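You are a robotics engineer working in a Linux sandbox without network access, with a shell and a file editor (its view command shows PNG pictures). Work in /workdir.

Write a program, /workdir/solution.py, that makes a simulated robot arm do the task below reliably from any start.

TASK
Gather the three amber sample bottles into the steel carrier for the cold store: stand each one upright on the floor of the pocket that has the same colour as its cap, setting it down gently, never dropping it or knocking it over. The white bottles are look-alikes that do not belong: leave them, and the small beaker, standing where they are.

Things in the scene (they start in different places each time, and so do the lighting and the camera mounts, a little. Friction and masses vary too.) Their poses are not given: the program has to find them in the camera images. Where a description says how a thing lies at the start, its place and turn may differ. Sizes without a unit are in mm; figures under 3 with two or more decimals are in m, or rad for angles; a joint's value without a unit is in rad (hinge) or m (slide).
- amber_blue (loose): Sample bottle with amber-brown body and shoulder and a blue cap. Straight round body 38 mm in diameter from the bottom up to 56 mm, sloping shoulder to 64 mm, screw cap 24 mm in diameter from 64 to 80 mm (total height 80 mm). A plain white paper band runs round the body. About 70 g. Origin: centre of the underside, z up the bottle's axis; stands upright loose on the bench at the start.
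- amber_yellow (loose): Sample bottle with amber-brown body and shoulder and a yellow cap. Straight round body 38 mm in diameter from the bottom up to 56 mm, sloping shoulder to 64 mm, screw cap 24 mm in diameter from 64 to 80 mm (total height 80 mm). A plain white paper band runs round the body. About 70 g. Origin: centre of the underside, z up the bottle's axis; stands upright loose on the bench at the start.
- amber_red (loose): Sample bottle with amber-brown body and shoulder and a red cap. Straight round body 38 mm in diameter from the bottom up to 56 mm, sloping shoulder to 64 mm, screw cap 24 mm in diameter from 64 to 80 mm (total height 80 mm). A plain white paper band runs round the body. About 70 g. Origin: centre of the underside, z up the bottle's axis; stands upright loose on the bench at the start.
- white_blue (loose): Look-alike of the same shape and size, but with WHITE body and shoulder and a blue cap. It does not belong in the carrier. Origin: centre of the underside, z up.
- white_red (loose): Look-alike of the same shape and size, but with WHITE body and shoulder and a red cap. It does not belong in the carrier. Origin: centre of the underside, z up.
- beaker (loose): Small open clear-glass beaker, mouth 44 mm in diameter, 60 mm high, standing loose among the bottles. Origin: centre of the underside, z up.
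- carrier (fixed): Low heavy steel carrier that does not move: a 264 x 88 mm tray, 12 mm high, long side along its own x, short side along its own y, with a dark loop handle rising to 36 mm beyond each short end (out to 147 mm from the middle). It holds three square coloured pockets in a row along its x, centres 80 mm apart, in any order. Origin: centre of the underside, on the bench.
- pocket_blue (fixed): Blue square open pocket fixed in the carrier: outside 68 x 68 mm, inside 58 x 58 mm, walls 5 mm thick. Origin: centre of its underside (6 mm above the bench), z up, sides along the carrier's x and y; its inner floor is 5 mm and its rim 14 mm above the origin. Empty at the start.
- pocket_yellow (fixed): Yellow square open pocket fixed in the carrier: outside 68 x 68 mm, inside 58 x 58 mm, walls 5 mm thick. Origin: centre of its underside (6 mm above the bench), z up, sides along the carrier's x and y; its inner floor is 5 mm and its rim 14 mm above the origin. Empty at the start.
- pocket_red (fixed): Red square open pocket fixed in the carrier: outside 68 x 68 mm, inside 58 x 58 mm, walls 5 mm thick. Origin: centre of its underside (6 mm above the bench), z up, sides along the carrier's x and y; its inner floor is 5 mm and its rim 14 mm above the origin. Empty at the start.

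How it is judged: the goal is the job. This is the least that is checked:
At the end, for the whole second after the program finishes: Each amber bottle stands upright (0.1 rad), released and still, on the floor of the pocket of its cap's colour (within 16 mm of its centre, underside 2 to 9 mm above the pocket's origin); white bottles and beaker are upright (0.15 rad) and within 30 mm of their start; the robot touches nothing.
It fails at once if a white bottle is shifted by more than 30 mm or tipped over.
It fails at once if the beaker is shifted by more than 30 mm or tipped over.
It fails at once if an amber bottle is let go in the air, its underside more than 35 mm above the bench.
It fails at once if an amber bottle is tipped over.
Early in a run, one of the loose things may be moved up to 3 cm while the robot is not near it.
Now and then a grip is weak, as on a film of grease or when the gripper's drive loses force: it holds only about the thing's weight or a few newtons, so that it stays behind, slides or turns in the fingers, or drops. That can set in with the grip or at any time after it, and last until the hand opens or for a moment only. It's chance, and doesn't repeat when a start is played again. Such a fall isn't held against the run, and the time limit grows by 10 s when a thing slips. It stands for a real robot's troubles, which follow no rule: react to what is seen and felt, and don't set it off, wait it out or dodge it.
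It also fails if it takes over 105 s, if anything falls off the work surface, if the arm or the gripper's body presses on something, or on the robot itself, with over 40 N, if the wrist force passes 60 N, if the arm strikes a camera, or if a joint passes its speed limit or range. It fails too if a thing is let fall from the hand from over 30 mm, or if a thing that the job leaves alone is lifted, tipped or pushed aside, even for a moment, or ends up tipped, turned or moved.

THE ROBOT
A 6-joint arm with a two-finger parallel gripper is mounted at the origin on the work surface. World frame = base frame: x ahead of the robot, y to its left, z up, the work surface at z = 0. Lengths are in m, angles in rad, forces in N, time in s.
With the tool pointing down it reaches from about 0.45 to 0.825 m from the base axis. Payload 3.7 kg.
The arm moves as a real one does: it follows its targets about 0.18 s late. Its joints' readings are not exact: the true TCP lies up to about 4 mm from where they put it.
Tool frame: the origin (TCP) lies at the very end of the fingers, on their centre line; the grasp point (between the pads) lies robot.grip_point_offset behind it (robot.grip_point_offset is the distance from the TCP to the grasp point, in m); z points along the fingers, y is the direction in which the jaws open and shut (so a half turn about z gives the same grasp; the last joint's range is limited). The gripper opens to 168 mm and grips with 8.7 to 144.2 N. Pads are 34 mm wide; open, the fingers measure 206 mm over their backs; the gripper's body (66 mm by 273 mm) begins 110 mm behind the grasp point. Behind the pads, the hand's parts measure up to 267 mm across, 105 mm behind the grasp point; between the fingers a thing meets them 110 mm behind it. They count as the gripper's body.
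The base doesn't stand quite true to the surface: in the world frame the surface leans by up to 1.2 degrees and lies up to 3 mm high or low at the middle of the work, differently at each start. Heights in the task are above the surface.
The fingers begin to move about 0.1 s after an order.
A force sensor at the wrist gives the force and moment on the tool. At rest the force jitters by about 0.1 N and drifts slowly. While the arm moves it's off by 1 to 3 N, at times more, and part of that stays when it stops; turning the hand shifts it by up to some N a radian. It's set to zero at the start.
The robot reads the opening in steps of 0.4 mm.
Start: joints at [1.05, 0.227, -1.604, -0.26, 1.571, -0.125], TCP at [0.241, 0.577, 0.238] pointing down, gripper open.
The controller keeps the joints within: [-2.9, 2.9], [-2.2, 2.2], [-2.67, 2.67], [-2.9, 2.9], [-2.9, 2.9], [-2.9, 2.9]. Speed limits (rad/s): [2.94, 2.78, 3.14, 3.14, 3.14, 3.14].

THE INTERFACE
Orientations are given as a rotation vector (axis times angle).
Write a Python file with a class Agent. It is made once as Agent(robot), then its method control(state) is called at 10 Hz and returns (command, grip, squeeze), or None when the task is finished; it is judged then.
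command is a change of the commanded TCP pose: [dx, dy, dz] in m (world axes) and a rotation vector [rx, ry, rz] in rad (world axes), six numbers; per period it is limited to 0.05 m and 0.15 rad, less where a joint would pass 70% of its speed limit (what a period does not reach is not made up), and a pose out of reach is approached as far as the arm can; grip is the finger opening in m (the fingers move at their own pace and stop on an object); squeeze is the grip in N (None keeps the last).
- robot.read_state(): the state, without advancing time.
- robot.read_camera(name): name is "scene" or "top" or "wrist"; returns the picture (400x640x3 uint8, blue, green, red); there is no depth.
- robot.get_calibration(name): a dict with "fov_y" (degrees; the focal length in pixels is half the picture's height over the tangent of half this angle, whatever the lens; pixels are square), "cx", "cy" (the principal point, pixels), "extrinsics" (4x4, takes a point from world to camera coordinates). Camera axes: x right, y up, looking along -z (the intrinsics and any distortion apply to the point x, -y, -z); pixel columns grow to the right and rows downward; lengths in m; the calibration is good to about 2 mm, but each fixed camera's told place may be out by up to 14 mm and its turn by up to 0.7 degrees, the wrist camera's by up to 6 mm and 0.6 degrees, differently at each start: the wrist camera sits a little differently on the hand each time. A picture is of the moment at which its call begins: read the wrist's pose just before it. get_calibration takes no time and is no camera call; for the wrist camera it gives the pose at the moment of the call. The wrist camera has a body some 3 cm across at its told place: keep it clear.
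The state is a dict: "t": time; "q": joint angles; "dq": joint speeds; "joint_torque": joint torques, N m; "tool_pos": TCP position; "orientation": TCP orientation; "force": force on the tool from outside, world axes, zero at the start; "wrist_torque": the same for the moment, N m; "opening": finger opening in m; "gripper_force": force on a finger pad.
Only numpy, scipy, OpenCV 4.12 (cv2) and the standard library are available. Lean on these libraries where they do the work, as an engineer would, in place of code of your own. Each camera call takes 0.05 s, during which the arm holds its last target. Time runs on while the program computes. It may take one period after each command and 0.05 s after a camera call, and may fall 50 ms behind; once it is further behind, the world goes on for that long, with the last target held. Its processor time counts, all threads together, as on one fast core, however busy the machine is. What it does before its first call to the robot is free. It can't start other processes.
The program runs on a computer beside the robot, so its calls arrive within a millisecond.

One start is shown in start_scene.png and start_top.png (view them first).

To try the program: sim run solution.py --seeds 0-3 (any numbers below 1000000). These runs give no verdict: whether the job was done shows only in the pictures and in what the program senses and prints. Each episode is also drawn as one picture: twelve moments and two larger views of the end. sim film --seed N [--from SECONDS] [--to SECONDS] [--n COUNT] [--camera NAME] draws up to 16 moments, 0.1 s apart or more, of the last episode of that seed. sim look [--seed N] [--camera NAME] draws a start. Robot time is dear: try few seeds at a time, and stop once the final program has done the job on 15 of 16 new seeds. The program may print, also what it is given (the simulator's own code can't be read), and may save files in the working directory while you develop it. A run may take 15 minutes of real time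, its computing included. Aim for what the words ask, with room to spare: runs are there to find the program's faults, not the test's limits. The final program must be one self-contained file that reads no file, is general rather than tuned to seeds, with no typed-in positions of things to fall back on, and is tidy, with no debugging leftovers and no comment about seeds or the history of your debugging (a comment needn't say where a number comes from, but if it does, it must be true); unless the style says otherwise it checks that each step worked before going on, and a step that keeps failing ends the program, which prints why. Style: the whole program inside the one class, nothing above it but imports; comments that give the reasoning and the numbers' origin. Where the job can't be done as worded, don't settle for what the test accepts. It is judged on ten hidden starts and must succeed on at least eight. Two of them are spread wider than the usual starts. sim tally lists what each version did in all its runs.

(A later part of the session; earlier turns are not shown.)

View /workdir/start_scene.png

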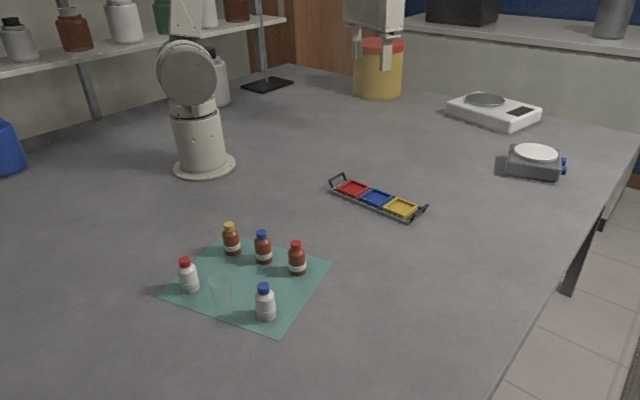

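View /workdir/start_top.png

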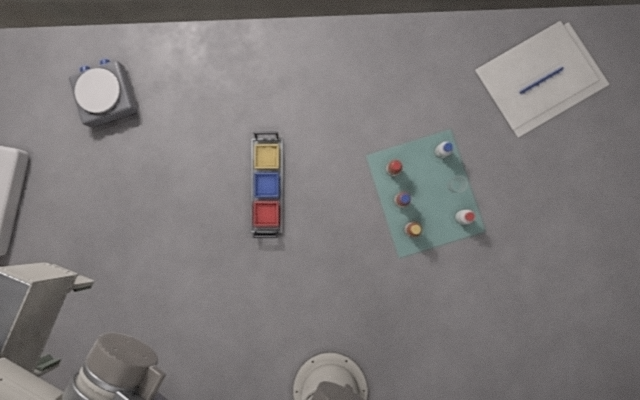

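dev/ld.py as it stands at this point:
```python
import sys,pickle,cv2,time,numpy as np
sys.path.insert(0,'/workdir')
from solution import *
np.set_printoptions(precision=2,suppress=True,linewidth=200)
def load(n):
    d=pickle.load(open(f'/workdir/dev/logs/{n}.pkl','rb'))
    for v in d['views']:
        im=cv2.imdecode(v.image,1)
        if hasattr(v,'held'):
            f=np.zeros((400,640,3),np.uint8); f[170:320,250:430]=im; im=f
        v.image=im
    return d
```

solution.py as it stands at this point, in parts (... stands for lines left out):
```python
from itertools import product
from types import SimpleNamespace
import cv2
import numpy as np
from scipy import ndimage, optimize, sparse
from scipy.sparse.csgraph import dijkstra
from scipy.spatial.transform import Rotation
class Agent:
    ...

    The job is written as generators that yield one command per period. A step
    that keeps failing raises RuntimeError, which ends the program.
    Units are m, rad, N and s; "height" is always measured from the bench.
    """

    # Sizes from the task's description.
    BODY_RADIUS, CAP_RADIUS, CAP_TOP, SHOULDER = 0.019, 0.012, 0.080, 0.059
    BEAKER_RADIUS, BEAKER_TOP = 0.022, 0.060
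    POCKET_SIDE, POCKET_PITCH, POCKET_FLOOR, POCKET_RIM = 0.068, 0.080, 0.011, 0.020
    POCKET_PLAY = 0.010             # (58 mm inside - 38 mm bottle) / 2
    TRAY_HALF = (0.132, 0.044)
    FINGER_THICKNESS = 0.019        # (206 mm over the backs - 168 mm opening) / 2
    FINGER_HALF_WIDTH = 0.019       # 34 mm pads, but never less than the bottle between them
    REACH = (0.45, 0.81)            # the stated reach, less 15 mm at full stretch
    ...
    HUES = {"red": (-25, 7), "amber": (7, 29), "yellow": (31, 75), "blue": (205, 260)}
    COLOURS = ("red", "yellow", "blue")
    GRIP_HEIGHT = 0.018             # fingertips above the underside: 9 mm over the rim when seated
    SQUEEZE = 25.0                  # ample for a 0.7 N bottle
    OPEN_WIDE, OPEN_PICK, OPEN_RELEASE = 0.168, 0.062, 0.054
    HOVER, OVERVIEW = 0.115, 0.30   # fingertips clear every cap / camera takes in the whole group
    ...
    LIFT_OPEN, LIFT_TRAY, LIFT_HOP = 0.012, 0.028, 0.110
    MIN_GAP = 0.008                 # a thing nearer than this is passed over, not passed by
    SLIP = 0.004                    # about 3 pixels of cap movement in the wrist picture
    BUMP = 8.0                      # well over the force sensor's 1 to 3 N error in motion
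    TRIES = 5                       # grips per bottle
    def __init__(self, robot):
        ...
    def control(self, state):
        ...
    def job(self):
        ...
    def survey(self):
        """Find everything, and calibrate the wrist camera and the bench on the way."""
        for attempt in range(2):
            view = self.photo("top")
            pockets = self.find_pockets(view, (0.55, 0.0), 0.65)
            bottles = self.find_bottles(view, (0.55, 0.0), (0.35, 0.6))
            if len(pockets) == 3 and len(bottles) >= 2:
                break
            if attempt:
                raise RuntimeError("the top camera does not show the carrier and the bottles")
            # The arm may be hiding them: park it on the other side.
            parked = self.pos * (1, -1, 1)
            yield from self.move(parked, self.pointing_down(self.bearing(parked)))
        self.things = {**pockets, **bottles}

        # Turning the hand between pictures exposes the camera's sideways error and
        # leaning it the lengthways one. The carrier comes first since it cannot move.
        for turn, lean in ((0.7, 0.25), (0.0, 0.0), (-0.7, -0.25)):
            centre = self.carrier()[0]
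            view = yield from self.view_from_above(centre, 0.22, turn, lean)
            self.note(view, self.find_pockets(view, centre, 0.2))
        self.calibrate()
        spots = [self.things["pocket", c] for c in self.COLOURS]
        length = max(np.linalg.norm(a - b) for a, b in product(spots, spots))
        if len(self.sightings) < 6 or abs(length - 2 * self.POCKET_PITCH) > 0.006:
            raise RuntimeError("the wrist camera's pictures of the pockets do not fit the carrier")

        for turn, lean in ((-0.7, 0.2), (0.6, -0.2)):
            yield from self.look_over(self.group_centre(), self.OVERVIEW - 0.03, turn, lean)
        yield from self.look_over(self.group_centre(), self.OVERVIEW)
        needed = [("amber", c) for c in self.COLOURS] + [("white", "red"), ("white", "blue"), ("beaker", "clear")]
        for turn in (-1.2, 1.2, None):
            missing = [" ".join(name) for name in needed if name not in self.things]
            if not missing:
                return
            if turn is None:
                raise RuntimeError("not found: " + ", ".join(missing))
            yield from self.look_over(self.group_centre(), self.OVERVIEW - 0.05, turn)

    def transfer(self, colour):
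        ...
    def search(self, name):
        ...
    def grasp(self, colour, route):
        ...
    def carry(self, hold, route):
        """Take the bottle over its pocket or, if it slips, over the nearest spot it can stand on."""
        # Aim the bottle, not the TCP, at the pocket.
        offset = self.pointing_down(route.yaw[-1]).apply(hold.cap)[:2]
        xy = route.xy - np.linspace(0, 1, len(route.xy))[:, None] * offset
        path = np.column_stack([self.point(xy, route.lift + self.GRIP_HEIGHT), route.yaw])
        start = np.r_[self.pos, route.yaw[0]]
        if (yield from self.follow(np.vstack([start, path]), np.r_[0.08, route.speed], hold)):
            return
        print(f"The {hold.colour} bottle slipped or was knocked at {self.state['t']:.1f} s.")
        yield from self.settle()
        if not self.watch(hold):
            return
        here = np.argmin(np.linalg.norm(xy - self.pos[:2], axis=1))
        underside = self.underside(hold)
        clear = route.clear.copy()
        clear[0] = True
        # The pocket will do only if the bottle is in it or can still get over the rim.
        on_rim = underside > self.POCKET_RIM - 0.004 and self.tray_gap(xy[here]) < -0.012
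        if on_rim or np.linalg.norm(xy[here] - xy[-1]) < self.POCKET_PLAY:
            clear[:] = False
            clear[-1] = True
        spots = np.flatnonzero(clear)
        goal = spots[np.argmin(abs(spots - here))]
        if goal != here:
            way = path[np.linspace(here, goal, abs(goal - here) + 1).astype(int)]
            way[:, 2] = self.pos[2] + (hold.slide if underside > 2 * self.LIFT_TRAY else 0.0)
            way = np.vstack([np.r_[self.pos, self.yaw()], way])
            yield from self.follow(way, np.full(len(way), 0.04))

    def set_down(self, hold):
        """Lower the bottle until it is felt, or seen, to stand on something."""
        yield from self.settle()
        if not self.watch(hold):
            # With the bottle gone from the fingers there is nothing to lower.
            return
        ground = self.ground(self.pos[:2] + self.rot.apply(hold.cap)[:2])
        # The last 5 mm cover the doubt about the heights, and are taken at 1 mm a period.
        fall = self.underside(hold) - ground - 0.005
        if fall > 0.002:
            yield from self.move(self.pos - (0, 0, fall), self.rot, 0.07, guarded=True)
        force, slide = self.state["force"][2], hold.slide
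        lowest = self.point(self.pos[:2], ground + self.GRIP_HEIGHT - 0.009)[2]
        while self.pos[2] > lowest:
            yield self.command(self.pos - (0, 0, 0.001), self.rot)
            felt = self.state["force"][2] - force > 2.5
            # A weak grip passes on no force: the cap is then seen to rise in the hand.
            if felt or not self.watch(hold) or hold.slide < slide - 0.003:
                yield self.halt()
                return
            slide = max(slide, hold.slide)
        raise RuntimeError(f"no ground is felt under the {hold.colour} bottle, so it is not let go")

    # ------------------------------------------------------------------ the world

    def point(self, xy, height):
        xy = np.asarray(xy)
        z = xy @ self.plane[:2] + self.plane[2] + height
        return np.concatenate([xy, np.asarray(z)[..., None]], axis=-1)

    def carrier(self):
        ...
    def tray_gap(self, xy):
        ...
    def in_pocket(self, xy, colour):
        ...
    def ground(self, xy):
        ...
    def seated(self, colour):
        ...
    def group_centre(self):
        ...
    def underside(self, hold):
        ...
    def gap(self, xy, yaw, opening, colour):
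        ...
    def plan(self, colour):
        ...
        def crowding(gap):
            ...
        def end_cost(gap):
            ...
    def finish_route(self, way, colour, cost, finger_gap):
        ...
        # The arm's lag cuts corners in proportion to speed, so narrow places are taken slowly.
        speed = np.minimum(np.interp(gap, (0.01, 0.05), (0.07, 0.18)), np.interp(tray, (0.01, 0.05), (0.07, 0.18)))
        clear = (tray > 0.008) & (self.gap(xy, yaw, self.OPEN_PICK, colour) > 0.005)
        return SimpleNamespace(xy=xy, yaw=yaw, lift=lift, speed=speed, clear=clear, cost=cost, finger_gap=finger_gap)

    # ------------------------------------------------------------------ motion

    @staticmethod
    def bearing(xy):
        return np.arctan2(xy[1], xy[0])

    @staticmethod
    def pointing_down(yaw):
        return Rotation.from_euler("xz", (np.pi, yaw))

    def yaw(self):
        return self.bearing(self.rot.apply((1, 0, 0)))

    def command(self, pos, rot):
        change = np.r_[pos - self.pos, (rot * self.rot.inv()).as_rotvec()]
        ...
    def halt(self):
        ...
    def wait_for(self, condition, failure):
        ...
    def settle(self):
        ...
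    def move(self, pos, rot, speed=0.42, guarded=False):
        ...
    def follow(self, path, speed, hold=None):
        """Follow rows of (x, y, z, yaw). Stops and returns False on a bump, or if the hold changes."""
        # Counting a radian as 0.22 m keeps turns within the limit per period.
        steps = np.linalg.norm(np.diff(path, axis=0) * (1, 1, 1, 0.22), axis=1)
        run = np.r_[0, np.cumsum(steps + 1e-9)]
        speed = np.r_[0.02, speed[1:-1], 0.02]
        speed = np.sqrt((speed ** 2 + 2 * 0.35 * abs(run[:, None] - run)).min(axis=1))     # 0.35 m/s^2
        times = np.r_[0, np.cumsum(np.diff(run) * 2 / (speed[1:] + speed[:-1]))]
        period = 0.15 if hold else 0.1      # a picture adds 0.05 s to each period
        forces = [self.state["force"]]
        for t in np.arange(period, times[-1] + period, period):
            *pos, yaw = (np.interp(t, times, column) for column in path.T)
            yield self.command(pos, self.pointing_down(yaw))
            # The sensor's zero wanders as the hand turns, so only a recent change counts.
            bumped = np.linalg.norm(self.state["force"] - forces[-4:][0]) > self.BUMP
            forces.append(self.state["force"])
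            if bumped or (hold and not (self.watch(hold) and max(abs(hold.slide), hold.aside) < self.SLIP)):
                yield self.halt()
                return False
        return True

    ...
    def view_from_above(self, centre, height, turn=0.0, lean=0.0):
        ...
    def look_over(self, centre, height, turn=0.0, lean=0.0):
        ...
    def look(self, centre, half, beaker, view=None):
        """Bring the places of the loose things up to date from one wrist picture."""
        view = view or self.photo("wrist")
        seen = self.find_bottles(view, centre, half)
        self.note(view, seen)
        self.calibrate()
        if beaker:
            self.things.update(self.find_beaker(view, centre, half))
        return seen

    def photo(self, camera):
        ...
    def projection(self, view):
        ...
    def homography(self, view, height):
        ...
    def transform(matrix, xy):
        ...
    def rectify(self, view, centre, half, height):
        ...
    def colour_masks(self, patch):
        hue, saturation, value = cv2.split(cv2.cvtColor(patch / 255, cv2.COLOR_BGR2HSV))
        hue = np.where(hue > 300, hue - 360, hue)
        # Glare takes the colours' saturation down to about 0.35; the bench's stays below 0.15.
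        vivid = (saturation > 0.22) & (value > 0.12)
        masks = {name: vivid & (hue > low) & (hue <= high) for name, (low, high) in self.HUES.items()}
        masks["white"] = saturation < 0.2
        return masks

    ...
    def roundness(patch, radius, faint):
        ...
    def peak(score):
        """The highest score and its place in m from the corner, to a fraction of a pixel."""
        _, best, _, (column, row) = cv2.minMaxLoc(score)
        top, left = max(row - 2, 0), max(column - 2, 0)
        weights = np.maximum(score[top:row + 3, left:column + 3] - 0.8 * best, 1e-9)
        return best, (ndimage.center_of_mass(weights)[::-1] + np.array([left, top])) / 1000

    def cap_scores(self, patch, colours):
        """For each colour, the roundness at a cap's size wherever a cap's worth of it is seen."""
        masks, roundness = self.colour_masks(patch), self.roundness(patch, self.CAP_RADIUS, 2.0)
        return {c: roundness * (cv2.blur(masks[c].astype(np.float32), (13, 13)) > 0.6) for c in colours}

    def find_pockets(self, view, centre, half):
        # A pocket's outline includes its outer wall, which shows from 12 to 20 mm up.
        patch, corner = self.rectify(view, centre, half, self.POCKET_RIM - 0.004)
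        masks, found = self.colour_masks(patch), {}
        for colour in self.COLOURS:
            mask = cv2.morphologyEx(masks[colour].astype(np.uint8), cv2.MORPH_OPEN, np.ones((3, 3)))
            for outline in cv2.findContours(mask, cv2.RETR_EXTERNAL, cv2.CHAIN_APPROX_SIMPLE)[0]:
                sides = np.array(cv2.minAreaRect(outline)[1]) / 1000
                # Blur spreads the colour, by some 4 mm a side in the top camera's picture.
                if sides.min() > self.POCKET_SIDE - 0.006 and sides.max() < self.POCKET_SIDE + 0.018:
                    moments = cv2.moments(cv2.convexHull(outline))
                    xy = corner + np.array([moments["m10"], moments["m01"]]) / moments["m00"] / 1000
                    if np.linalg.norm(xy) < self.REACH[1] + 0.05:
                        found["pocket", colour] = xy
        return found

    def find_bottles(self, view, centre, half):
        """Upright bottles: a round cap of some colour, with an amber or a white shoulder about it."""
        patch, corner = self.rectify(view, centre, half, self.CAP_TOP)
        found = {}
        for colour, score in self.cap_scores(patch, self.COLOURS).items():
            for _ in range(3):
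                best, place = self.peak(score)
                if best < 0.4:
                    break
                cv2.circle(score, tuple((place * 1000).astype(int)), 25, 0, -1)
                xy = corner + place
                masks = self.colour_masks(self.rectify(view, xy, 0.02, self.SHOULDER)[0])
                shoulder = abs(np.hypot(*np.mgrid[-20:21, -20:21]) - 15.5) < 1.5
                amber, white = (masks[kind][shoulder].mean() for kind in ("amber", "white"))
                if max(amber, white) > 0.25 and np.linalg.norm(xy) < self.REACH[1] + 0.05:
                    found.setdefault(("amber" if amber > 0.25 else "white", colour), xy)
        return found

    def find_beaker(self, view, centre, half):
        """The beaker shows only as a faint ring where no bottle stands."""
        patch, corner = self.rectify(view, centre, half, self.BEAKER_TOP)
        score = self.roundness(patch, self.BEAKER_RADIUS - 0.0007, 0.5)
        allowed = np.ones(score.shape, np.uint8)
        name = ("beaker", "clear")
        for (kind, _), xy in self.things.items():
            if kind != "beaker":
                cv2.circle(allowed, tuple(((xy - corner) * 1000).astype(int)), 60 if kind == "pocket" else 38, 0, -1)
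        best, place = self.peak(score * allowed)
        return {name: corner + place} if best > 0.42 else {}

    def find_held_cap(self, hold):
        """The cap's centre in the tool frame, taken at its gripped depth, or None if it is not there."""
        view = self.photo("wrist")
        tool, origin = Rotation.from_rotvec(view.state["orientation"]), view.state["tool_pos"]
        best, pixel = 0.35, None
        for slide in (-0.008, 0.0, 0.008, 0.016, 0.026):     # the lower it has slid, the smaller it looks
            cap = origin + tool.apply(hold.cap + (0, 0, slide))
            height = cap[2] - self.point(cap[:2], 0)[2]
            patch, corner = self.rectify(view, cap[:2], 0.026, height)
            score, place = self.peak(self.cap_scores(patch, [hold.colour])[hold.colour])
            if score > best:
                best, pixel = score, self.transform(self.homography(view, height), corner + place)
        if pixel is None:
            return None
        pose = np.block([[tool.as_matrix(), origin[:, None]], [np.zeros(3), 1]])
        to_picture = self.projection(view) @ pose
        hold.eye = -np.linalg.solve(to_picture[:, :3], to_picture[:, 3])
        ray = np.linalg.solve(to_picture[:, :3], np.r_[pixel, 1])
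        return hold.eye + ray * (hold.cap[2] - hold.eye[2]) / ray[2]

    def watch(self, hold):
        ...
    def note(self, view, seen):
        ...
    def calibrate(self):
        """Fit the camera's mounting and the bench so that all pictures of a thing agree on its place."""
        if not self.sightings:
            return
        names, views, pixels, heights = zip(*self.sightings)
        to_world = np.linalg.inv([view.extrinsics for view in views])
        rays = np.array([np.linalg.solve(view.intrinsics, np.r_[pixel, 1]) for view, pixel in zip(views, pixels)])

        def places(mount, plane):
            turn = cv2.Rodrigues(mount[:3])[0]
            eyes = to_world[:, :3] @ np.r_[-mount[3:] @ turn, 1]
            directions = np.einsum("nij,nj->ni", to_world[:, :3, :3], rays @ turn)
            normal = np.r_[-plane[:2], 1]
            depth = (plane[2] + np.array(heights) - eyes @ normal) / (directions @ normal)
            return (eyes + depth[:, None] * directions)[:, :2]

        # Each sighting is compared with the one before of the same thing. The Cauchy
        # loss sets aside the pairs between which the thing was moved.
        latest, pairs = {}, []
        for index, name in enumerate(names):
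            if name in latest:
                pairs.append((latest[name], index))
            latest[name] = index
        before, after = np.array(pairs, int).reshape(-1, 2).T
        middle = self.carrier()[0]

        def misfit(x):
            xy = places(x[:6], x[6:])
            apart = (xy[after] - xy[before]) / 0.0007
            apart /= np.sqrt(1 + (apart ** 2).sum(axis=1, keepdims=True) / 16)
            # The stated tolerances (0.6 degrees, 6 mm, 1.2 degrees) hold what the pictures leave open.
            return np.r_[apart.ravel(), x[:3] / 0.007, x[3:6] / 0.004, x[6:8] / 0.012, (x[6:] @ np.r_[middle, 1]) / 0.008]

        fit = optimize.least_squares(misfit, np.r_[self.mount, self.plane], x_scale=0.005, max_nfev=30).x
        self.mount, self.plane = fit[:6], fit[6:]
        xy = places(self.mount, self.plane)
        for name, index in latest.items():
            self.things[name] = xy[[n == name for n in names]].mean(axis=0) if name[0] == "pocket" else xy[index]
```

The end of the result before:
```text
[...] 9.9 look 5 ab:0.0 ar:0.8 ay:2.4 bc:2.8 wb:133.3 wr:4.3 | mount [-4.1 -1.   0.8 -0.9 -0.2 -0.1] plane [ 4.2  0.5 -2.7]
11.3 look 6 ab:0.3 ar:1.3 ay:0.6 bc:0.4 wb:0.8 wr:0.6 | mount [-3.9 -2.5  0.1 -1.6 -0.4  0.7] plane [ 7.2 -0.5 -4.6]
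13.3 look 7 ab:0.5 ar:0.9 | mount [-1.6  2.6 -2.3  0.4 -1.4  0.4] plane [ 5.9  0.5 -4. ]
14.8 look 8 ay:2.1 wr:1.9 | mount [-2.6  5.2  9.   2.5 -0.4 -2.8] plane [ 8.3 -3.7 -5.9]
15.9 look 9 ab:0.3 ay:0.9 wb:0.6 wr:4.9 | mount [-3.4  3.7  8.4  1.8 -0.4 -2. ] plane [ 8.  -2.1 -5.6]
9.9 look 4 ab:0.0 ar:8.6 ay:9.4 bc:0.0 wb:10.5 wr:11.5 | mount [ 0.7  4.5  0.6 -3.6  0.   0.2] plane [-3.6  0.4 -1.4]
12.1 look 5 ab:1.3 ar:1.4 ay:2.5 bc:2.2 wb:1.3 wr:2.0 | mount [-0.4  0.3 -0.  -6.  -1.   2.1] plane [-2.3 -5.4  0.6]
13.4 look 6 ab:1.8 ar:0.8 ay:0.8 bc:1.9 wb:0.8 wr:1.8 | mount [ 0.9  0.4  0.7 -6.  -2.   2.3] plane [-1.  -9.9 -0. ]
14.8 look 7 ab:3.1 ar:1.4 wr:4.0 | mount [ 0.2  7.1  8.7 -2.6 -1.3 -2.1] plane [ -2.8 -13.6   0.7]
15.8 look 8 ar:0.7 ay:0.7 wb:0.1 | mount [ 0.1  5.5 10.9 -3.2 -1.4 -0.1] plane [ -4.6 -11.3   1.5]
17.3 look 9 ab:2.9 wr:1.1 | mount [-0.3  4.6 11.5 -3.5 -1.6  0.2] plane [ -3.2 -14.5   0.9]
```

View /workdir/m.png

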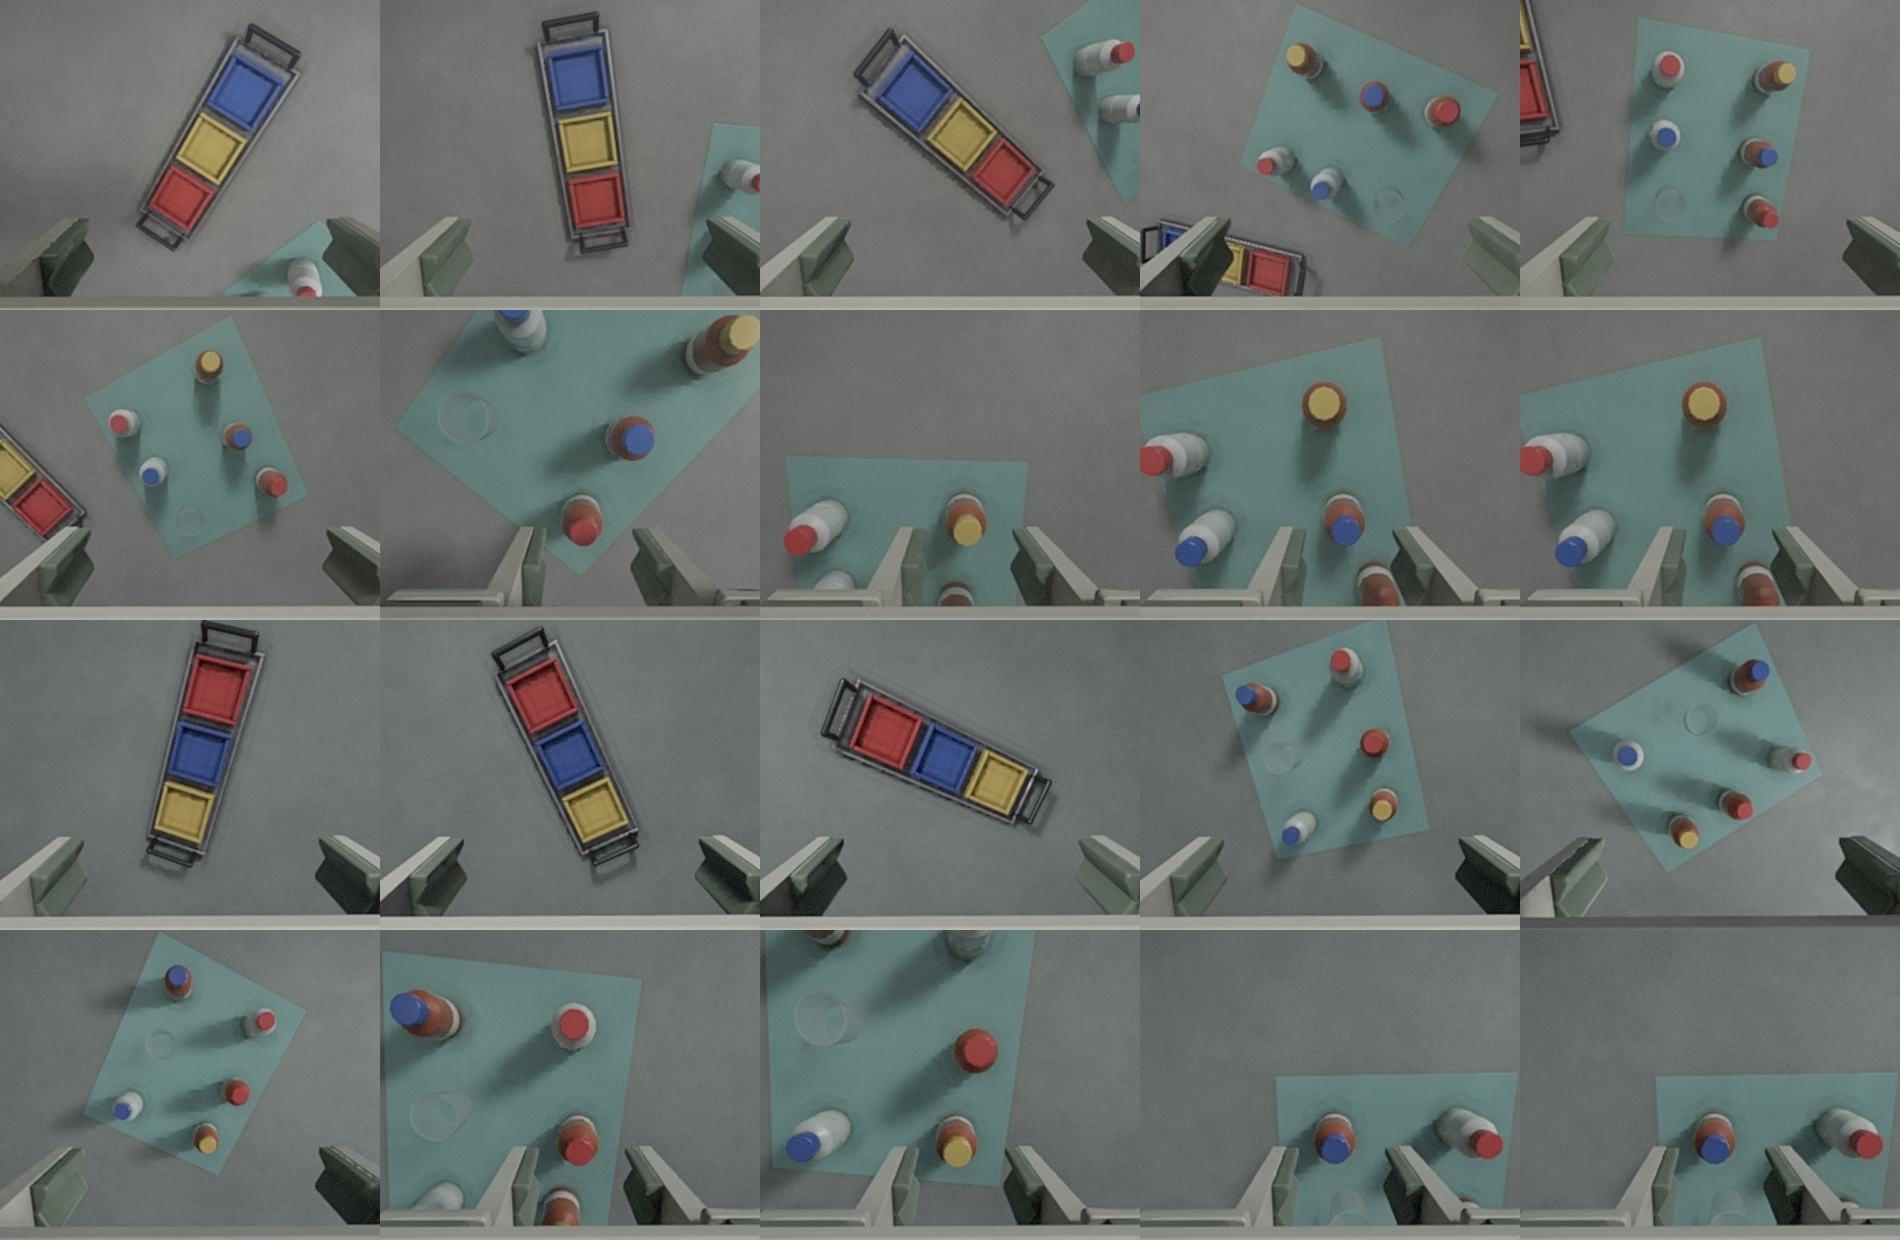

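```bash
cd /workdir; cat > dev/a4.py <<'E'
from ld import *
import glob,os
def ring(a,v,xy,h,r,faint,half=0.036):
    p,c=a.rectify(v,xy,half,h); return a.roundness(p,r,faint),c
def V1(faint,rings):
    def f(a,v,xy,col):
        s=0
        for h,r,w in rings:
            m,c=ring(a,v,xy,h,r,faint); s=s+w*m
        mask=np.hypot(*np.mgrid[-36:37,-36:37])<10
        return c+a.peak(s*mask)[1]
    return f
def V2(a,v,xy,col):
    for _ in range(3):
        p,c=a.rectify(v,xy,0.025,0.072); m=a.colour_masks(p)[col]&(np.hypot(*np.mgrid[-25:26,-25:26])<20)
        xy=c+np.array(ndimage.center_of_mass(m)[::-1])/1000
    return xy
def V3(blur,win):
  def f(a,v,xy,col):
    p,c=a.rectify(v,xy,0.03,0.08); P=a.projection(v); eye=-np.linalg.solve(P[:,:3],P[:,3]); top=a.point(xy,.08)[2]
    G=np.moveaxis(np.mgrid[0:61,0:61][::-1],0,-1)/1000+c
    def cyl(G,xy,r,h0,h1):
        k=[(eye[2]-top)/(eye[2]-top+.08-h) for h in (h0,h1)]
        A,B=[eye[:2]+(xy-eye[:2])*q for q in k]
        t=np.clip((G-A)@(B-A)/((B-A)@(B-A)+1e-12),0,1)
        return np.linalg.norm(G-A-t[...,None]*(B-A),axis=-1)-r*(k[0]+t*(k[1]-k[0]))
    for _ in range(2):
        sel=cyl(G,xy,.012,.064,.08)<win; g=G[sel]; y=p[sel]
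        def res(x):
            S=lambda d:1/(1+np.exp(np.clip(d/blur,-30,30)))
            cap=S(cyl(g,x,.012,.064,.08)); M=np.c_[cap,S(cyl(g,x,.012,.08,.08)),np.maximum(S(cyl(g,x,.019,0,.056)),cap),np.ones(len(g))]
            return (y-M@np.linalg.solve(M.T@M+1e-2*np.eye(4),M.T@y)).ravel()
        xy=optimize.least_squares(res,xy,x_scale=.001,max_nfev=10).x
    return xy
  return f
D=[load(os.path.basename(f)[:-4]) for f in sorted(glob.glob('logs/*.pkl'))]
def run(fn,d,verbose=False):
    a=Agent(None); a.things=dict(d['things']); a.mount=d['mount']; a.plane=d['plane']
    S=[]
    for name,v,px,h in d['sight']:
        if name[0]!='pocket':
            xy=a.transform(np.linalg.inv(a.homography(v,.08)),px)
            if np.linalg.norm(xy-d['things'][name])>.04: continue
            xy=fn(a,v,xy,name[1]); px=a.transform(a.homography(v,.08),xy)
        S.append((name,v,px,h))
    a.sightings=S; a.calibrate()
    xy=np.array([a.transform(np.linalg.inv(a.homography(v,h)),px) for n,v,px,h in S])
    e=np.array([xy[i]-xy[[s[0]==S[i][0] for s in S]].mean(0) for i in range(len(S))])*1e3
    pk=np.array([s[0][0]=='pocket' for s in S]); n=np.linalg.norm(e,axis=1)
    return 'caps %.2f max %.2f pock %.2f'%(np.sqrt((n[~pk]**2).mean()),n[~pk].max(),np.sqrt((n[pk]**2).mean())),a.mount*1e3,a.plane*1e3
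if __name__=='__main__':
  R2=[(.08,.012,1),(.064,.012,.7)]; R3=R2+[(.056,.019,.7)]
  for nm,fn in [('0',lambda a,v,xy,c:xy),('r2 2',V1(2,R2)),('r2 5',V1(5,R2)),('r3 2',V1(2,R3)),('r3 5',V1(5,R3)),('cent',V2),('syn',V3(.0009,.004)),('syn',V3(.0006,.003)),('syn',V3(.0009,.007))]:
    for d in D: print(nm,*run(fn,d))
E
cd dev; python3 a4.py
```

```text
0 caps 1.11 max 4.09 pock 0.57 [-3.35  3.74  8.42  1.8  -0.44 -1.97] [ 7.98 -2.14 -5.63]
0 caps 0.96 max 2.67 pock 0.58 [-0.32  4.6  11.51 -3.51 -1.56  0.24] [ -3.16 -14.53   0.92]
r2 2 caps 0.50 max 0.78 pock 0.51 [-3.71  4.6   9.87  2.43 -1.16  0.59] [17.64 -2.32 -9.21]
r2 2 caps 0.67 max 1.60 pock 0.60 [ 1.18  5.68 10.56 -3.1  -2.83  1.06] [-12.74 -11.99   8.15]
r2 5 caps 0.46 max 0.63 pock 0.45 [-1.76  5.59  8.7   2.87 -1.85  1.03] [16.86  0.15 -9.58]
r2 5 caps 0.67 max 1.67 pock 0.57 [ 0.08  5.37  9.1  -3.34 -1.7  -0.18] [-14.8   -8.4    8.39]
r3 2 caps 0.32 max 0.59 pock 0.56 [-2.4   3.86  9.61  1.84 -1.54  0.17] [10.49 -3.96 -5.28]
r3 2 caps 0.39 max 0.89 pock 0.55 [-0.49  4.23 11.53 -3.6  -1.37 -0.42] [-10.41  -6.56   6.64]
r3 5 caps 0.27 max 0.47 pock 0.48 [-1.9   4.86  8.98  2.41 -1.73  0.61] [11.81 -0.93 -6.45]
r3 5 caps 0.41 max 0.86 pock 0.56 [ 0.06  4.29 11.17 -3.65 -1.37 -0.77] [-11.51  -5.76   6.62]
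cent caps 0.53 max 1.16 pock 0.43 [-0.93  7.8   6.4   3.69 -2.22  1.26] [-1.8  -2.92  1.96]
cent caps 0.46 max 1.14 pock 0.54 [ 0.63  5.84  9.61 -3.03 -1.43 -1.37] [-13.77  -0.91   8.83]
syn caps 1.86 max 6.47 pock 0.52 [-0.87  2.83  8.5   1.4  -2.07  0.33] [ 5.14  4.71 -3.61]
syn caps 1.47 max 3.44 pock 0.52 [ 2.82 -0.12 15.83 -5.11 -2.04 -0.96] [ 8.33 -6.85 -5.27]
syn caps 1.77 max 6.37 pock 0.55 [-1.2   2.72  8.61  1.28 -1.94  0.5 ] [ 5.93  4.78 -4.09]
syn caps 1.25 max 3.14 pock 0.59 [ 1.77  0.85 14.65 -5.   -1.11 -0.14] [ 8.95 -4.39 -6.98]
syn caps 1.51 max 5.31 pock 0.56 [-0.58  4.74  9.24  2.16 -2.02 -0.11] [ 2.63  1.11 -2.  ]
syn caps 1.33 max 3.37 pock 0.52 [ 1.59  0.84 12.66 -4.88 -1.29 -2.52] [ 6.05 -6.51 -3.76]
```

```bash
cd /workdir; cat > dev/a5.py <<'E'
from a4 import *
R3=[(.08,.012,1),(.064,.012,.7),(.056,.019,.7)]; fn=V1(5,R3)
def pk_ridge(a,v,xy,col):
    ax=a.carrier()[1]
    p,c=a.rectify(v,xy,0.05,0.0195); g=p.max(2)
    Y,X=np.mgrid[-42:43,-42:43]; d=np.maximum(abs(X*ax[0,0]+Y*ax[0,1]),abs(X*ax[1,0]+Y*ax[1,1]))-31.5
    k=(1-(d/2.2)**2)*np.exp(-(d/2.2)**2/2); k-=k.mean()
    s=cv2.matchTemplate(g,k.astype(np.float32),cv2.TM_CCORR)
    return c+.042+a.peak(s)[1]
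for d in D:
  for mode in (0,1):
    a=Agent(None); a.things=dict(d['things']); a.mount=d['mount']; a.plane=d['plane']; S=[]
    for name,v,px,h in d['sight']:
        xy=a.transform(np.linalg.inv(a.homography(v,h)),px)
        if name[0]!='pocket':
            if np.linalg.norm(xy-d['things'][name])>.04: continue
            xy=fn(a,v,xy,name[1]); px=a.transform(a.homography(v,.08),xy)
            if mode==0:
                R=np.hypot(*np.mgrid[-20:21,-20:21]); sh=a.rectify(v,xy,.02,.058)[0][abs(R-16)<1]; cp=a.rectify(v,xy,.02,.08)[0][R<6].mean(0)
                print(name,np.percentile(sh.min(1),[25,50,75])/cp.max(),np.percentile((sh[:,2]-sh[:,0])/sh.max(1),[25,50,75]),np.percentile((sh[:,1]-sh[:,0])/sh.max(1),[25,50,75]))
        elif mode:
            xy=pk_ridge(a,v,xy,name[1]); h=.0195; px=a.transform(a.homography(v,h),xy)
        S.append((name,v,px,h))
    for extra in (0,1):
        def f(x):
            a.mount=x[:6];a.plane=x[6:9]
            def und(v,px):
                c=-v.intrinsics[:2,2]; q=(px-c)/v.intrinsics[0,0]; return c+(px-c)*(1+extra*(x[9]+x[10]*q@q))
            xy=np.array([a.transform(np.linalg.inv(a.homography(v,h)),und(v,px)) for n,v,px,h in S])
            f.e=np.array([xy[i]-xy[[s[0]==S[i][0] for s in S]].mean(0) for i in range(len(S))])*1e3; f.xy=xy
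            return np.r_[f.e.ravel()/.3,x[:3]/.007,x[3:6]/.004,x[6:9]/.015,x[9]/.02,x[10]/.05]
        x=optimize.least_squares(f,np.zeros(11),x_scale=.005).x; f(x)
        pk=np.array([s[0][0]=='pocket' for s in S]); n=np.linalg.norm(f.e,axis=1)
        sp=np.array([f.xy[[s[0]==('pocket',c) for s in S]].mean(0) for c in a.COLOURS])
        print(mode,extra,'caps %.2f pock %.2f'%(np.sqrt((n[~pk]**2).mean()),np.sqrt((n[pk]**2).mean())),x*1e3,np.linalg.norm(sp-np.roll(sp,1,0),axis=1)*1e3,'zc %.1f zg %.1f'%(a.point(sp.mean(0),0)[2]*1e3,a.point(a.group_centre(),0)[2]*1e3))
E
cd dev; python3 a5.py
```

```text
('amber', 'red') [0.38 0.43 0.48] [0.34 0.39 0.42] [0.07 0.1  0.11]
('white', 'red') [0.57 0.66 0.98] [-0.02  0.    0.28] [0.01 0.02 0.02]
('amber', 'yellow') [0.32 0.38 0.62] [0.28 0.31 0.33] [0.11 0.13 0.22]
('white', 'red') [0.69 0.9  0.99] [-0.01  0.01  0.05] [0.02 0.02 0.02]
('amber', 'red') [0.4  0.46 0.54] [0.31 0.38 0.44] [0.03 0.09 0.11]
('amber', 'yellow') [0.33 0.41 0.59] [0.28 0.32 0.38] [0.11 0.12 0.23]
('white', 'blue') [0.71 0.93 1.18] [-0.12 -0.06 -0.02] [-0.04 -0.    0.01]
('amber', 'blue') [0.41 0.47 0.52] [-0.34  0.19  0.36] [-0.21  0.06  0.1 ]
('white', 'red') [0.66 0.79 1.04] [-0.01  0.01  0.11] [0.02 0.02 0.02]
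('amber', 'red') [0.42 0.5  0.53] [0.34 0.39 0.42] [0.03 0.09 0.11]
('amber', 'yellow') [0.31 0.38 0.49] [0.29 0.31 0.34] [0.12 0.15 0.2 ]
('white', 'blue') [0.63 0.98 1.21] [-0.21 -0.06 -0.02] [-0.1  -0.01  0.01]
('amber', 'blue') [0.44 0.51 0.59] [-0.16  0.19  0.33] [-0.12  0.04  0.08]
('amber', 'red') [0.4  0.45 0.54] [0.38 0.43 0.46] [0.03 0.11 0.13]
('amber', 'blue') [0.37 0.47 0.57] [-0.13  0.28  0.33] [-0.16  0.08  0.09]
('white', 'red') [0.44 0.92 1.09] [0.   0.01 0.46] [0.01 0.02 0.02]
('amber', 'yellow') [0.39 0.45 0.54] [0.38 0.43 0.45] [0.13 0.14 0.29]
('white', 'red') [0.48 0.76 1.06] [-0.    0.    0.44] [0.01 0.01 0.02]
('amber', 'yellow') [0.3  0.35 0.42] [0.35 0.39 0.43] [0.14 0.15 0.17]
('amber', 'blue') [0.46 0.49 0.53] [-0.39  0.36  0.42] [-0.28  0.09  0.11]
('white', 'blue') [0.45 1.01 1.25] [-0.48 -0.02 -0.  ] [-0.33  0.01  0.01]
0 0 caps 0.27 pock 0.40 [-2.06  5.53  8.73  2.81 -1.46 -0.02 15.91  0.51 -8.01  0.    0.  ] [158.83  78.41  80.42] zc 1.3 zg -0.0
0 1 caps 0.27 pock 0.39 [-1.78  5.29  8.69  2.72 -1.56  0.71 16.78  0.39 -8.55  1.32  6.08] [158.89  78.42  80.47] zc 1.2 zg -0.1
1 0 caps 0.25 pock 0.35 [-2.41  4.02  9.38  2.29 -1.84  0.87 14.39  2.24 -7.77  0.    0.  ] [158.79  79.46  79.33] zc 0.8 zg -0.9
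1 1 caps 0.25 pock 0.34 [-2.33  3.88  9.26  2.23 -1.9   1.27 15.09  2.42 -8.21  0.06  5.38] [158.77  79.43  79.34] zc 0.8 zg -1.0
('white', 'red') [0.58 0.64 0.95] [-0.02 -0.    0.15] [0.02 0.03 0.03]
('amber', 'red') [0.26 0.36 0.47] [0.36 0.44 0.5 ] [0.09 0.1  0.12]
('amber', 'yellow') [0.31 0.42 0.5 ] [0.39 0.43 0.47] [0.13 0.18 0.29]
('white', 'blue') [0.52 0.96 1.22] [-0.4  -0.07 -0.02] [-0.24  0.01  0.03]
('amber', 'blue') [0.37 0.47 0.6 ] [-0.38  0.34  0.48] [-0.25  0.09  0.13]
('white', 'red') [0.57 0.62 0.78] [-0.03 -0.02  0.25] [0.01 0.02 0.03]
('amber', 'red') [0.22 0.39 0.52] [0.35 0.43 0.51] [0.03 0.1  0.14]
('amber', 'yellow') [0.22 0.39 0.61] [0.32 0.41 0.53] [0.15 0.17 0.24]
('white', 'blue') [0.77 0.97 1.18] [-0.08 -0.05 -0.04] [-0.01  0.01  0.02]
('amber', 'blue') [0.28 0.43 0.48] [-0.31  0.35  0.49] [-0.22  0.1   0.13]
('white', 'red') [0.61 0.71 0.86] [-0.02 -0.01  0.12] [0.02 0.03 0.03]
('amber', 'red') [0.23 0.39 0.57] [0.31 0.41 0.5 ] [0.05 0.1  0.13]
('amber', 'yellow') [0.25 0.47 0.58] [0.33 0.38 0.5 ] [0.14 0.17 0.28]
('amber', 'blue') [0.33 0.45 0.6 ] [-0.18  0.29  0.47] [-0.15  0.06  0.12]
('white', 'blue') [0.66 0.95 1.23] [-0.27 -0.07 -0.02] [-0.15  0.    0.02]
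('white', 'red') [0.62 0.85 1.03] [-0.01 -0.    0.02] [0.03 0.03 0.03]
('amber', 'red') [0.33 0.42 0.51] [0.44 0.49 0.53] [0.02 0.11 0.13]
('amber', 'blue') [0.36 0.48 0.51] [-0.42  0.41  0.52] [-0.31  0.1   0.13]
('amber', 'red') [0.23 0.34 0.48] [0.4  0.5  0.54] [0.1  0.13 0.14]
('amber', 'yellow') [0.31 0.44 0.53] [0.42 0.46 0.52] [0.14 0.15 0.31]
('white', 'blue') [0.44 1.01 1.23] [-0.52 -0.03 -0.01] [-0.35  0.03  0.03]
('white', 'red') [0.48 0.54 1.05] [-0.02 -0.01  0.37] [0.01 0.02 0.03]
('amber', 'blue') [0.37 0.44 0.57] [-0.37  0.41  0.49] [-0.3   0.1   0.13]
0 0 caps 0.34 pock 0.52 [ -1.08   5.94  12.73  -2.69  -1.26   0.07 -14.82 -10.54   8.88   0.     0.  ] [ 78.54 158.02  79.47] zc 4.9 zg -1.1
0 1 caps 0.34 pock 0.52 [ -0.68   5.72  12.72  -2.77  -1.34   0.28 -14.08 -10.57   8.61   2.48  -4.06] [ 78.58 158.19  79.61] zc 5.0 zg -1.0
1 0 caps 0.34 pock 0.39 [ -1.11   6.52  12.78  -2.4   -1.65   0.79 -14.96 -12.     8.6    0.     0.  ] [ 78.86 157.9   79.04] zc 5.0 zg -1.8
1 1 caps 0.34 pock 0.39 [ -0.78   6.34  12.78  -2.47  -1.72   1.03 -14.36 -11.99   8.38   1.99  -2.25] [ 78.9  158.04  79.14] zc 5.1 zg -1.8
```

```bash
cd /workdir; python3 - <<'E'
s=open('solution.py').read()
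def rep(a,b):
    global s
    assert s.count(a)==1,(s.count(a),a); s=s.replace(a,b)
def between(a,b,new):
    global s
    i=s.index(a); j=s.index(b,i); s=s[:i]+new+s[j:]
rep("BODY_RADIUS, CAP_RADIUS, CAP_TOP, SHOULDER = 0.019, 0.012, 0.080, 0.059","BODY_RADIUS, BODY_TOP = 0.019, 0.056\n    CAP_RADIUS, CAP_BOTTOM, CAP_TOP = 0.012, 0.064, 0.080")
rep("""            bottles = self.find_bottles(view, (0.55, 0.0), (0.35, 0.6))
            if len(pockets) == 3 and len(bottles) >= 2:""","""            caps = np.array([xy for _, xy in self.find_caps(view, (0.55, 0.0), (0.35, 0.6))])
            if len(pockets) == 3 and len(caps) >= 3:""")
rep("self.things = {**pockets, **bottles}","self.things = pockets")
rep("""        for turn, lean in ((-0.7, 0.2), (0.6, -0.2)):
            yield from self.look_over(self.group_centre(), self.OVERVIEW - 0.03, turn, lean)
""","""        for turn, lean in ((-0.7, 0.2), (0.6, -0.2)):
            yield from self.look_over(caps.mean(axis=0), self.OVERVIEW - 0.03, turn, lean)
        if len(self.things) == len(pockets):
            raise RuntimeError("the wrist camera does not show the bottles")
""")
between("    def cap_scores(","    def find_pockets(",'''    def fit_bottle(self, view, xy, half, colour, raised=0.0):
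        """The best score, and place, of an upright bottle with that cap within half of xy.

        Three circles must lie on one axis: the cap's top and bottom and the body's top.
        One alone is not enough, as the two of the cap are easily taken for each other.
        """
        score, margin = 0, 24
        for height, radius, weight in ((self.BODY_TOP, self.BODY_RADIUS, 0.3),
                                       (self.CAP_BOTTOM, self.CAP_RADIUS, 0.3),
                                       (self.CAP_TOP, self.CAP_RADIUS, 0.4)):
            patch, corner = self.rectify(view, xy, np.add(half, margin / 1000), height + raised)
            score += weight * self.roundness(patch, radius, 5.0)
        score *= cv2.blur(self.colour_masks(patch)[colour].astype(np.float32), (13, 13)) > 0.6
        best, place = self.peak(score[margin:-margin, margin:-margin])
        return best, corner + margin / 1000 + place

''')
between("    def find_bottles(","    def find_beaker(",'''    def find_caps(self, view, centre, half):
        """Colour and rough place of each round patch of a cap's size and colour."""
        patch, corner = self.rectify(view, centre, half, self.CAP_TOP)
        masks, roundness = self.colour_masks(patch), self.roundness(patch, self.CAP_RADIUS, 2.0)
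        for colour in self.COLOURS:
            score = roundness * (cv2.blur(masks[colour].astype(np.float32), (13, 13)) > 0.6)
            for _ in range(4):
                best, place = self.peak(score)
                if best < 0.35:
                    break
                cv2.circle(score, tuple((place * 1000).astype(int)), 25, 0, -1)
                if np.linalg.norm(corner + place) < self.REACH[1] + 0.05:
                    yield colour, corner + place

    def find_bottles(self, view, centre, half):
        """Upright bottles, named by shoulder and cap. One in doubt is left for another picture."""
        found, radius = {}, np.hypot(*np.mgrid[-20:21, -20:21])
        for colour, xy in self.find_caps(view, centre, half):
            score, xy = self.fit_bottle(view, xy, 0.012, colour)
            cap = self.rectify(view, xy, 0.02, self.CAP_TOP)[0][radius < 6]
            shoulder = self.rectify(view, xy, 0.02, self.BODY_TOP + 0.002)[0][abs(radius - 16) < 1]
            amber = self.colour_masks(shoulder[None])["amber"].mean()
            # Against the cap's brightest channel, the darkest one of the shoulder's lit part
            # is about 0.5 on amber and about 1 on white, whatever the lighting.
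            pale = np.percentile(shoulder.min(axis=1), 75) / cap.mean(axis=0).max()
            if score > 0.25 and amber > 0.15 and pale < 0.72:
                found.setdefault(("amber", colour), xy)
            elif score > 0.25 and amber < 0.1 and pale > 0.72:
                found.setdefault(("white", colour), xy)
        return found

''')
rep("""        masks = {name: vivid & (hue > low) & (hue <= high) for name, (low, high) in self.HUES.items()}
        masks["white"] = saturation < 0.2
        return masks
""","""        return {name: vivid & (hue > low) & (hue <= high) for name, (low, high) in self.HUES.items()}
""")
between("        best, pixel = 0.35, None","        if pixel is None:","""        best, pixel = 0.25, None
        for slide in (0.0, 0.008, 0.016, 0.026):        # the lower it has slid, the smaller it looks
            cap = origin + tool.apply(hold.cap + (0, 0, slide))
            height = cap[2] - self.point(cap[:2], 0)[2]
            score, xy = self.fit_bottle(view, cap[:2], 0.012, hold.colour, height - self.CAP_TOP)
            if score > best:
                best, pixel = score, self.transform(self.homography(view, height), xy)
""")
between("        yield from self.settle()\n        if not self.watch(hold):\n            # With","    # ------------------------------------------------------------------ the world","""        yield from self.settle()
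        seen = self.watch(hold)
        if self.state["opening"] < self.CAP_RADIUS:     # the fingers have closed on nothing
            return
        ground = self.ground(self.pos[:2] + self.rot.apply(hold.cap)[:2])
        # The last 4 mm cover the doubt about the heights. The arm is stiff (some 10 N a mm)
        # and stops late, so they are taken at only 0.6 mm a period.
        fall = self.underside(hold) - ground - 0.004
        if seen and fall > 0.002:
            yield from self.move(self.pos - (0, 0, fall), self.rot, 0.07, guarded=True)
        force, slides = self.state["force"][2], [hold.slide] * 3
        # Any lower and the fingertips would meet the rim; by then the bottle must be standing.
        lowest = self.point(self.pos[:2], ground + self.GRIP_HEIGHT - 0.008)[2]
        while self.pos[2] > lowest:
            yield self.command(self.pos - (0, 0, 0.0006), self.rot)
            if self.state["force"][2] - force > 2.5:
                break
            # A weak grip passes on no force: the cap is then seen to rise in the hand.
            if self.watch(hold):
                slides.append(hold.slide)
            if max(slides[-2:]) < np.median(slides[:3]) - 0.003:
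                break
        yield self.halt()

""")
rep("""            bumped = np.linalg.norm(self.state["force"] - forces[-4:][0]) > self.BUMP
""","""            bumped = np.linalg.norm((self.state["force"] - forces[-4:][0])[:2]) > self.BUMP
""")
rep("""    @staticmethod
    def pointing_down(yaw):
        return Rotation.from_euler("xz", (np.pi, yaw))
""","""    def pointing_down(self, yaw):
        \"\"\"Square to the bench, so that a bottle is neither gripped nor set down on its edge.\"\"\"
        return Rotation.from_euler("xzxy", (np.pi, yaw, 0, 0)[:4]) if False else \\
            Rotation.from_rotvec((self.plane[1], -self.plane[0], 0)) * Rotation.from_euler("xz", (np.pi, yaw))
""".replace("""Rotation.from_euler("xzxy", (np.pi, yaw, 0, 0)[:4]) if False else \\
            ""","")) 
rep("""        middle = self.carrier()[0]

""","""        middle, axes = self.carrier()
        # The end pockets' known distance fixes the scale, and with it the camera's height.
        row = sorted((n for n in self.things if n[0] == "pocket"), key=lambda n: self.things[n] @ axes[0])
        first, last = ([n == end for n in names] for end in (row[0], row[-1]))

""")
rep("""            # The stated tolerances (0.6 degrees, 6 mm, 1.2 degrees) hold what the pictures leave open.
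            return np.r_[apart.ravel(), x[:3] / 0.007, x[3:6] / 0.004, x[6:8] / 0.012, (x[6:] @ np.r_[middle, 1]) / 0.008]
""","""            length = np.linalg.norm(xy[first].mean(axis=0) - xy[last].mean(axis=0))
            # The stated tolerances (0.6 degrees, 6 mm, 1.2 degrees) hold what the pictures leave open.
            return np.r_[apart.ravel(), (length - 2 * self.POCKET_PITCH) / 0.0003,
                         x[:3] / 0.007, x[3:6] / 0.004, x[6:8] / 0.012, x[6:] @ np.r_[middle, 1] / 0.005]
""")
rep("""        self.calibrate()
        spots = [self.things["pocket", c] for c in self.COLOURS]
        length = max(np.linalg.norm(a - b) for a, b in product(spots, spots))
        if len(self.sightings) < 6 or abs(length - 2 * self.POCKET_PITCH) > 0.006:
            raise RuntimeError("the wrist camera's pictures of the pockets do not fit the carrier")
""","""        if len({name for name, *_ in self.sightings}) < 3:
            raise RuntimeError("the wrist camera does not show the three pockets")
        self.calibrate()
""")
rep("""        if not self.sightings:
            return
""","")
open('solution.py','w').write(s)
E
cat > dev/a6.py <<'E'
from ld import *
import glob,os
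fs=sys.argv[1:] or [os.path.basename(f)[:-4] for f in sorted(glob.glob('logs/*.pkl'))]
for f in fs:
    d=load(f); V=d['views']; a=Agent(None); print('==',f)
    a.things=a.find_pockets(V[0],(.55,0),.65); print(len(list(a.find_caps(V[0],(.55,0),(.35,.6)))))
    for v in V[1:4]: a.note(v,a.find_pockets(v,a.carrier()[0],.2))
    a.calibrate()
    for i,v in enumerate(V):
        if not hasattr(v,'tag'): continue
        (c,h),k=v.tag[:2]; old=dict(a.things); t=time.time(); r=a.look(c,h,k['beaker'],v); t=time.time()-t; b=''
        if k['beaker']:
            p,co=a.rectify(v,c,h,.06); s=a.roundness(p,.0213,.5)
            for (kind,_),xy in a.things.items():
                if kind!='beaker': cv2.circle(s,tuple(((xy-co)*1000).astype(int)),60 if kind=='pocket' else 38,0,-1)
            b1,pl=a.peak(s); cv2.circle(s,tuple((pl*1000).astype(int)),15,0,-1); b='beaker %.2f %.2f d%.1f'%(b1,a.peak(s)[0],1e3*np.linalg.norm(co+pl-old.get(('beaker','clear'),co+pl)))
        print(i,' '.join('%s%s:%.1f(%.2f)'%(n[0][0],n[1][0],1e3*np.linalg.norm(a.things[n]-old.get(n,a.things[n])),a.fit_bottle(v,a.things[n],.005,n[1],a.ground(a.things[n]))[0]) for n in sorted(r)),b,'|',a.mount*1e3,a.plane[:2]*1e3,'zc %.1f zg %.1f'%(a.point(a.carrier()[0],0)[2]*1e3,a.point(a.group_centre(),0)[2]*1e3),'%.2f'%t)
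E
cd dev; python3 a6.py
```

```text
== 0
5
4 ab:0.0(0.59) ar:0.0(0.51) ay:0.0(0.54) wb:0.0(0.39) wr:0.0(0.43) beaker 0.58 0.36 d0.0 | [-0.75  0.16 -0.13  0.26 -0.8   1.01] [2.12 0.82] zc -3.8 zg -4.2 0.06
5 ab:2.2(0.39) ar:1.5(0.29) ay:2.4(0.46) wb:2.3(0.61) wr:3.1(0.59) beaker 0.68 0.43 d1.2 | [-1.57  1.09  1.36  0.19 -1.1  -2.99] [ 8.33 -1.65] zc 0.4 zg 0.3 0.07
6 ab:0.1(0.52) ar:0.5(0.35) ay:0.6(0.68) wb:0.1(0.54) wr:0.4(0.56) beaker 0.54 0.40 d0.6 | [-1.45  2.37  1.73  0.72 -1.2  -3.15] [ 8.23 -0.22] zc 0.7 zg 0.1 0.06
7 ab:0.8(0.57) ar:0.2(0.45)  | [-2.94  5.39 -0.31  1.86 -0.55 -2.56] [ 8.53 -2.15] zc 0.3 zg 0.3 0.03
8 ay:1.8(0.50) wr:1.1(0.44)  | [-0.59  6.87  8.28  3.03 -1.61 -1.24] [12.12 -8.02] zc -0.6 zg 0.9 0.03
9 ab:0.2(0.45) ay:0.8(0.74) wb:0.6(0.42) wr:0.6(0.43)  | [-0.83  5.59  8.93  2.54 -1.67 -0.83] [13.79 -8.84] zc -0.8 zg 0.8 0.04
== 1
5
4 ab:0.0(0.38) ar:0.0(0.56) ay:0.0(0.67) wb:0.0(0.36) wr:0.0(0.52) beaker 0.69 0.36 d0.0 | [ 0.2   4.3   0.66 -3.72 -0.47  1.99] [-4.12  0.51] zc -1.5 zg -1.2 0.06
5 ab:1.3(0.42) ar:1.5(0.42) ay:2.3(0.53) wb:2.2(0.63) wr:1.5(0.41) beaker 0.68 0.40 d2.8 | [-0.29  2.31  0.29 -5.1  -0.48 -0.2 ] [-10.55   3.76] zc 0.3 zg 2.3 0.06
6 ab:2.6(0.55) ar:1.0(0.51) ay:0.3(0.52) wb:0.9(0.45) wr:0.7(0.49) beaker 0.69 0.38 d2.9 | [ 1.18  2.47  1.39 -5.06 -1.28 -1.28] [-12.14   0.26] zc 1.2 zg 1.2 0.06
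7 ab:0.9(0.42) ar:0.5(0.40) wr:1.1(0.65)  | [ 1.47  5.12  5.77 -3.66 -1.57 -2.57] [-12.43  -3.73] zc 2.4 zg 0.2 0.03
8 ar:0.3(0.59) ay:0.4(0.50) wb:0.1(0.34)  | [ 1.59  4.72  6.74 -3.76 -1.59 -2.27] [-13.44  -2.77] zc 2.1 zg 0.4 0.03
9 ab:1.2(0.48) wr:0.9(0.43)  | [ 0.14  3.71 11.1  -3.93 -1.   -1.77] [-10.73  -2.18] zc 1.8 zg 0.5 0.03
```

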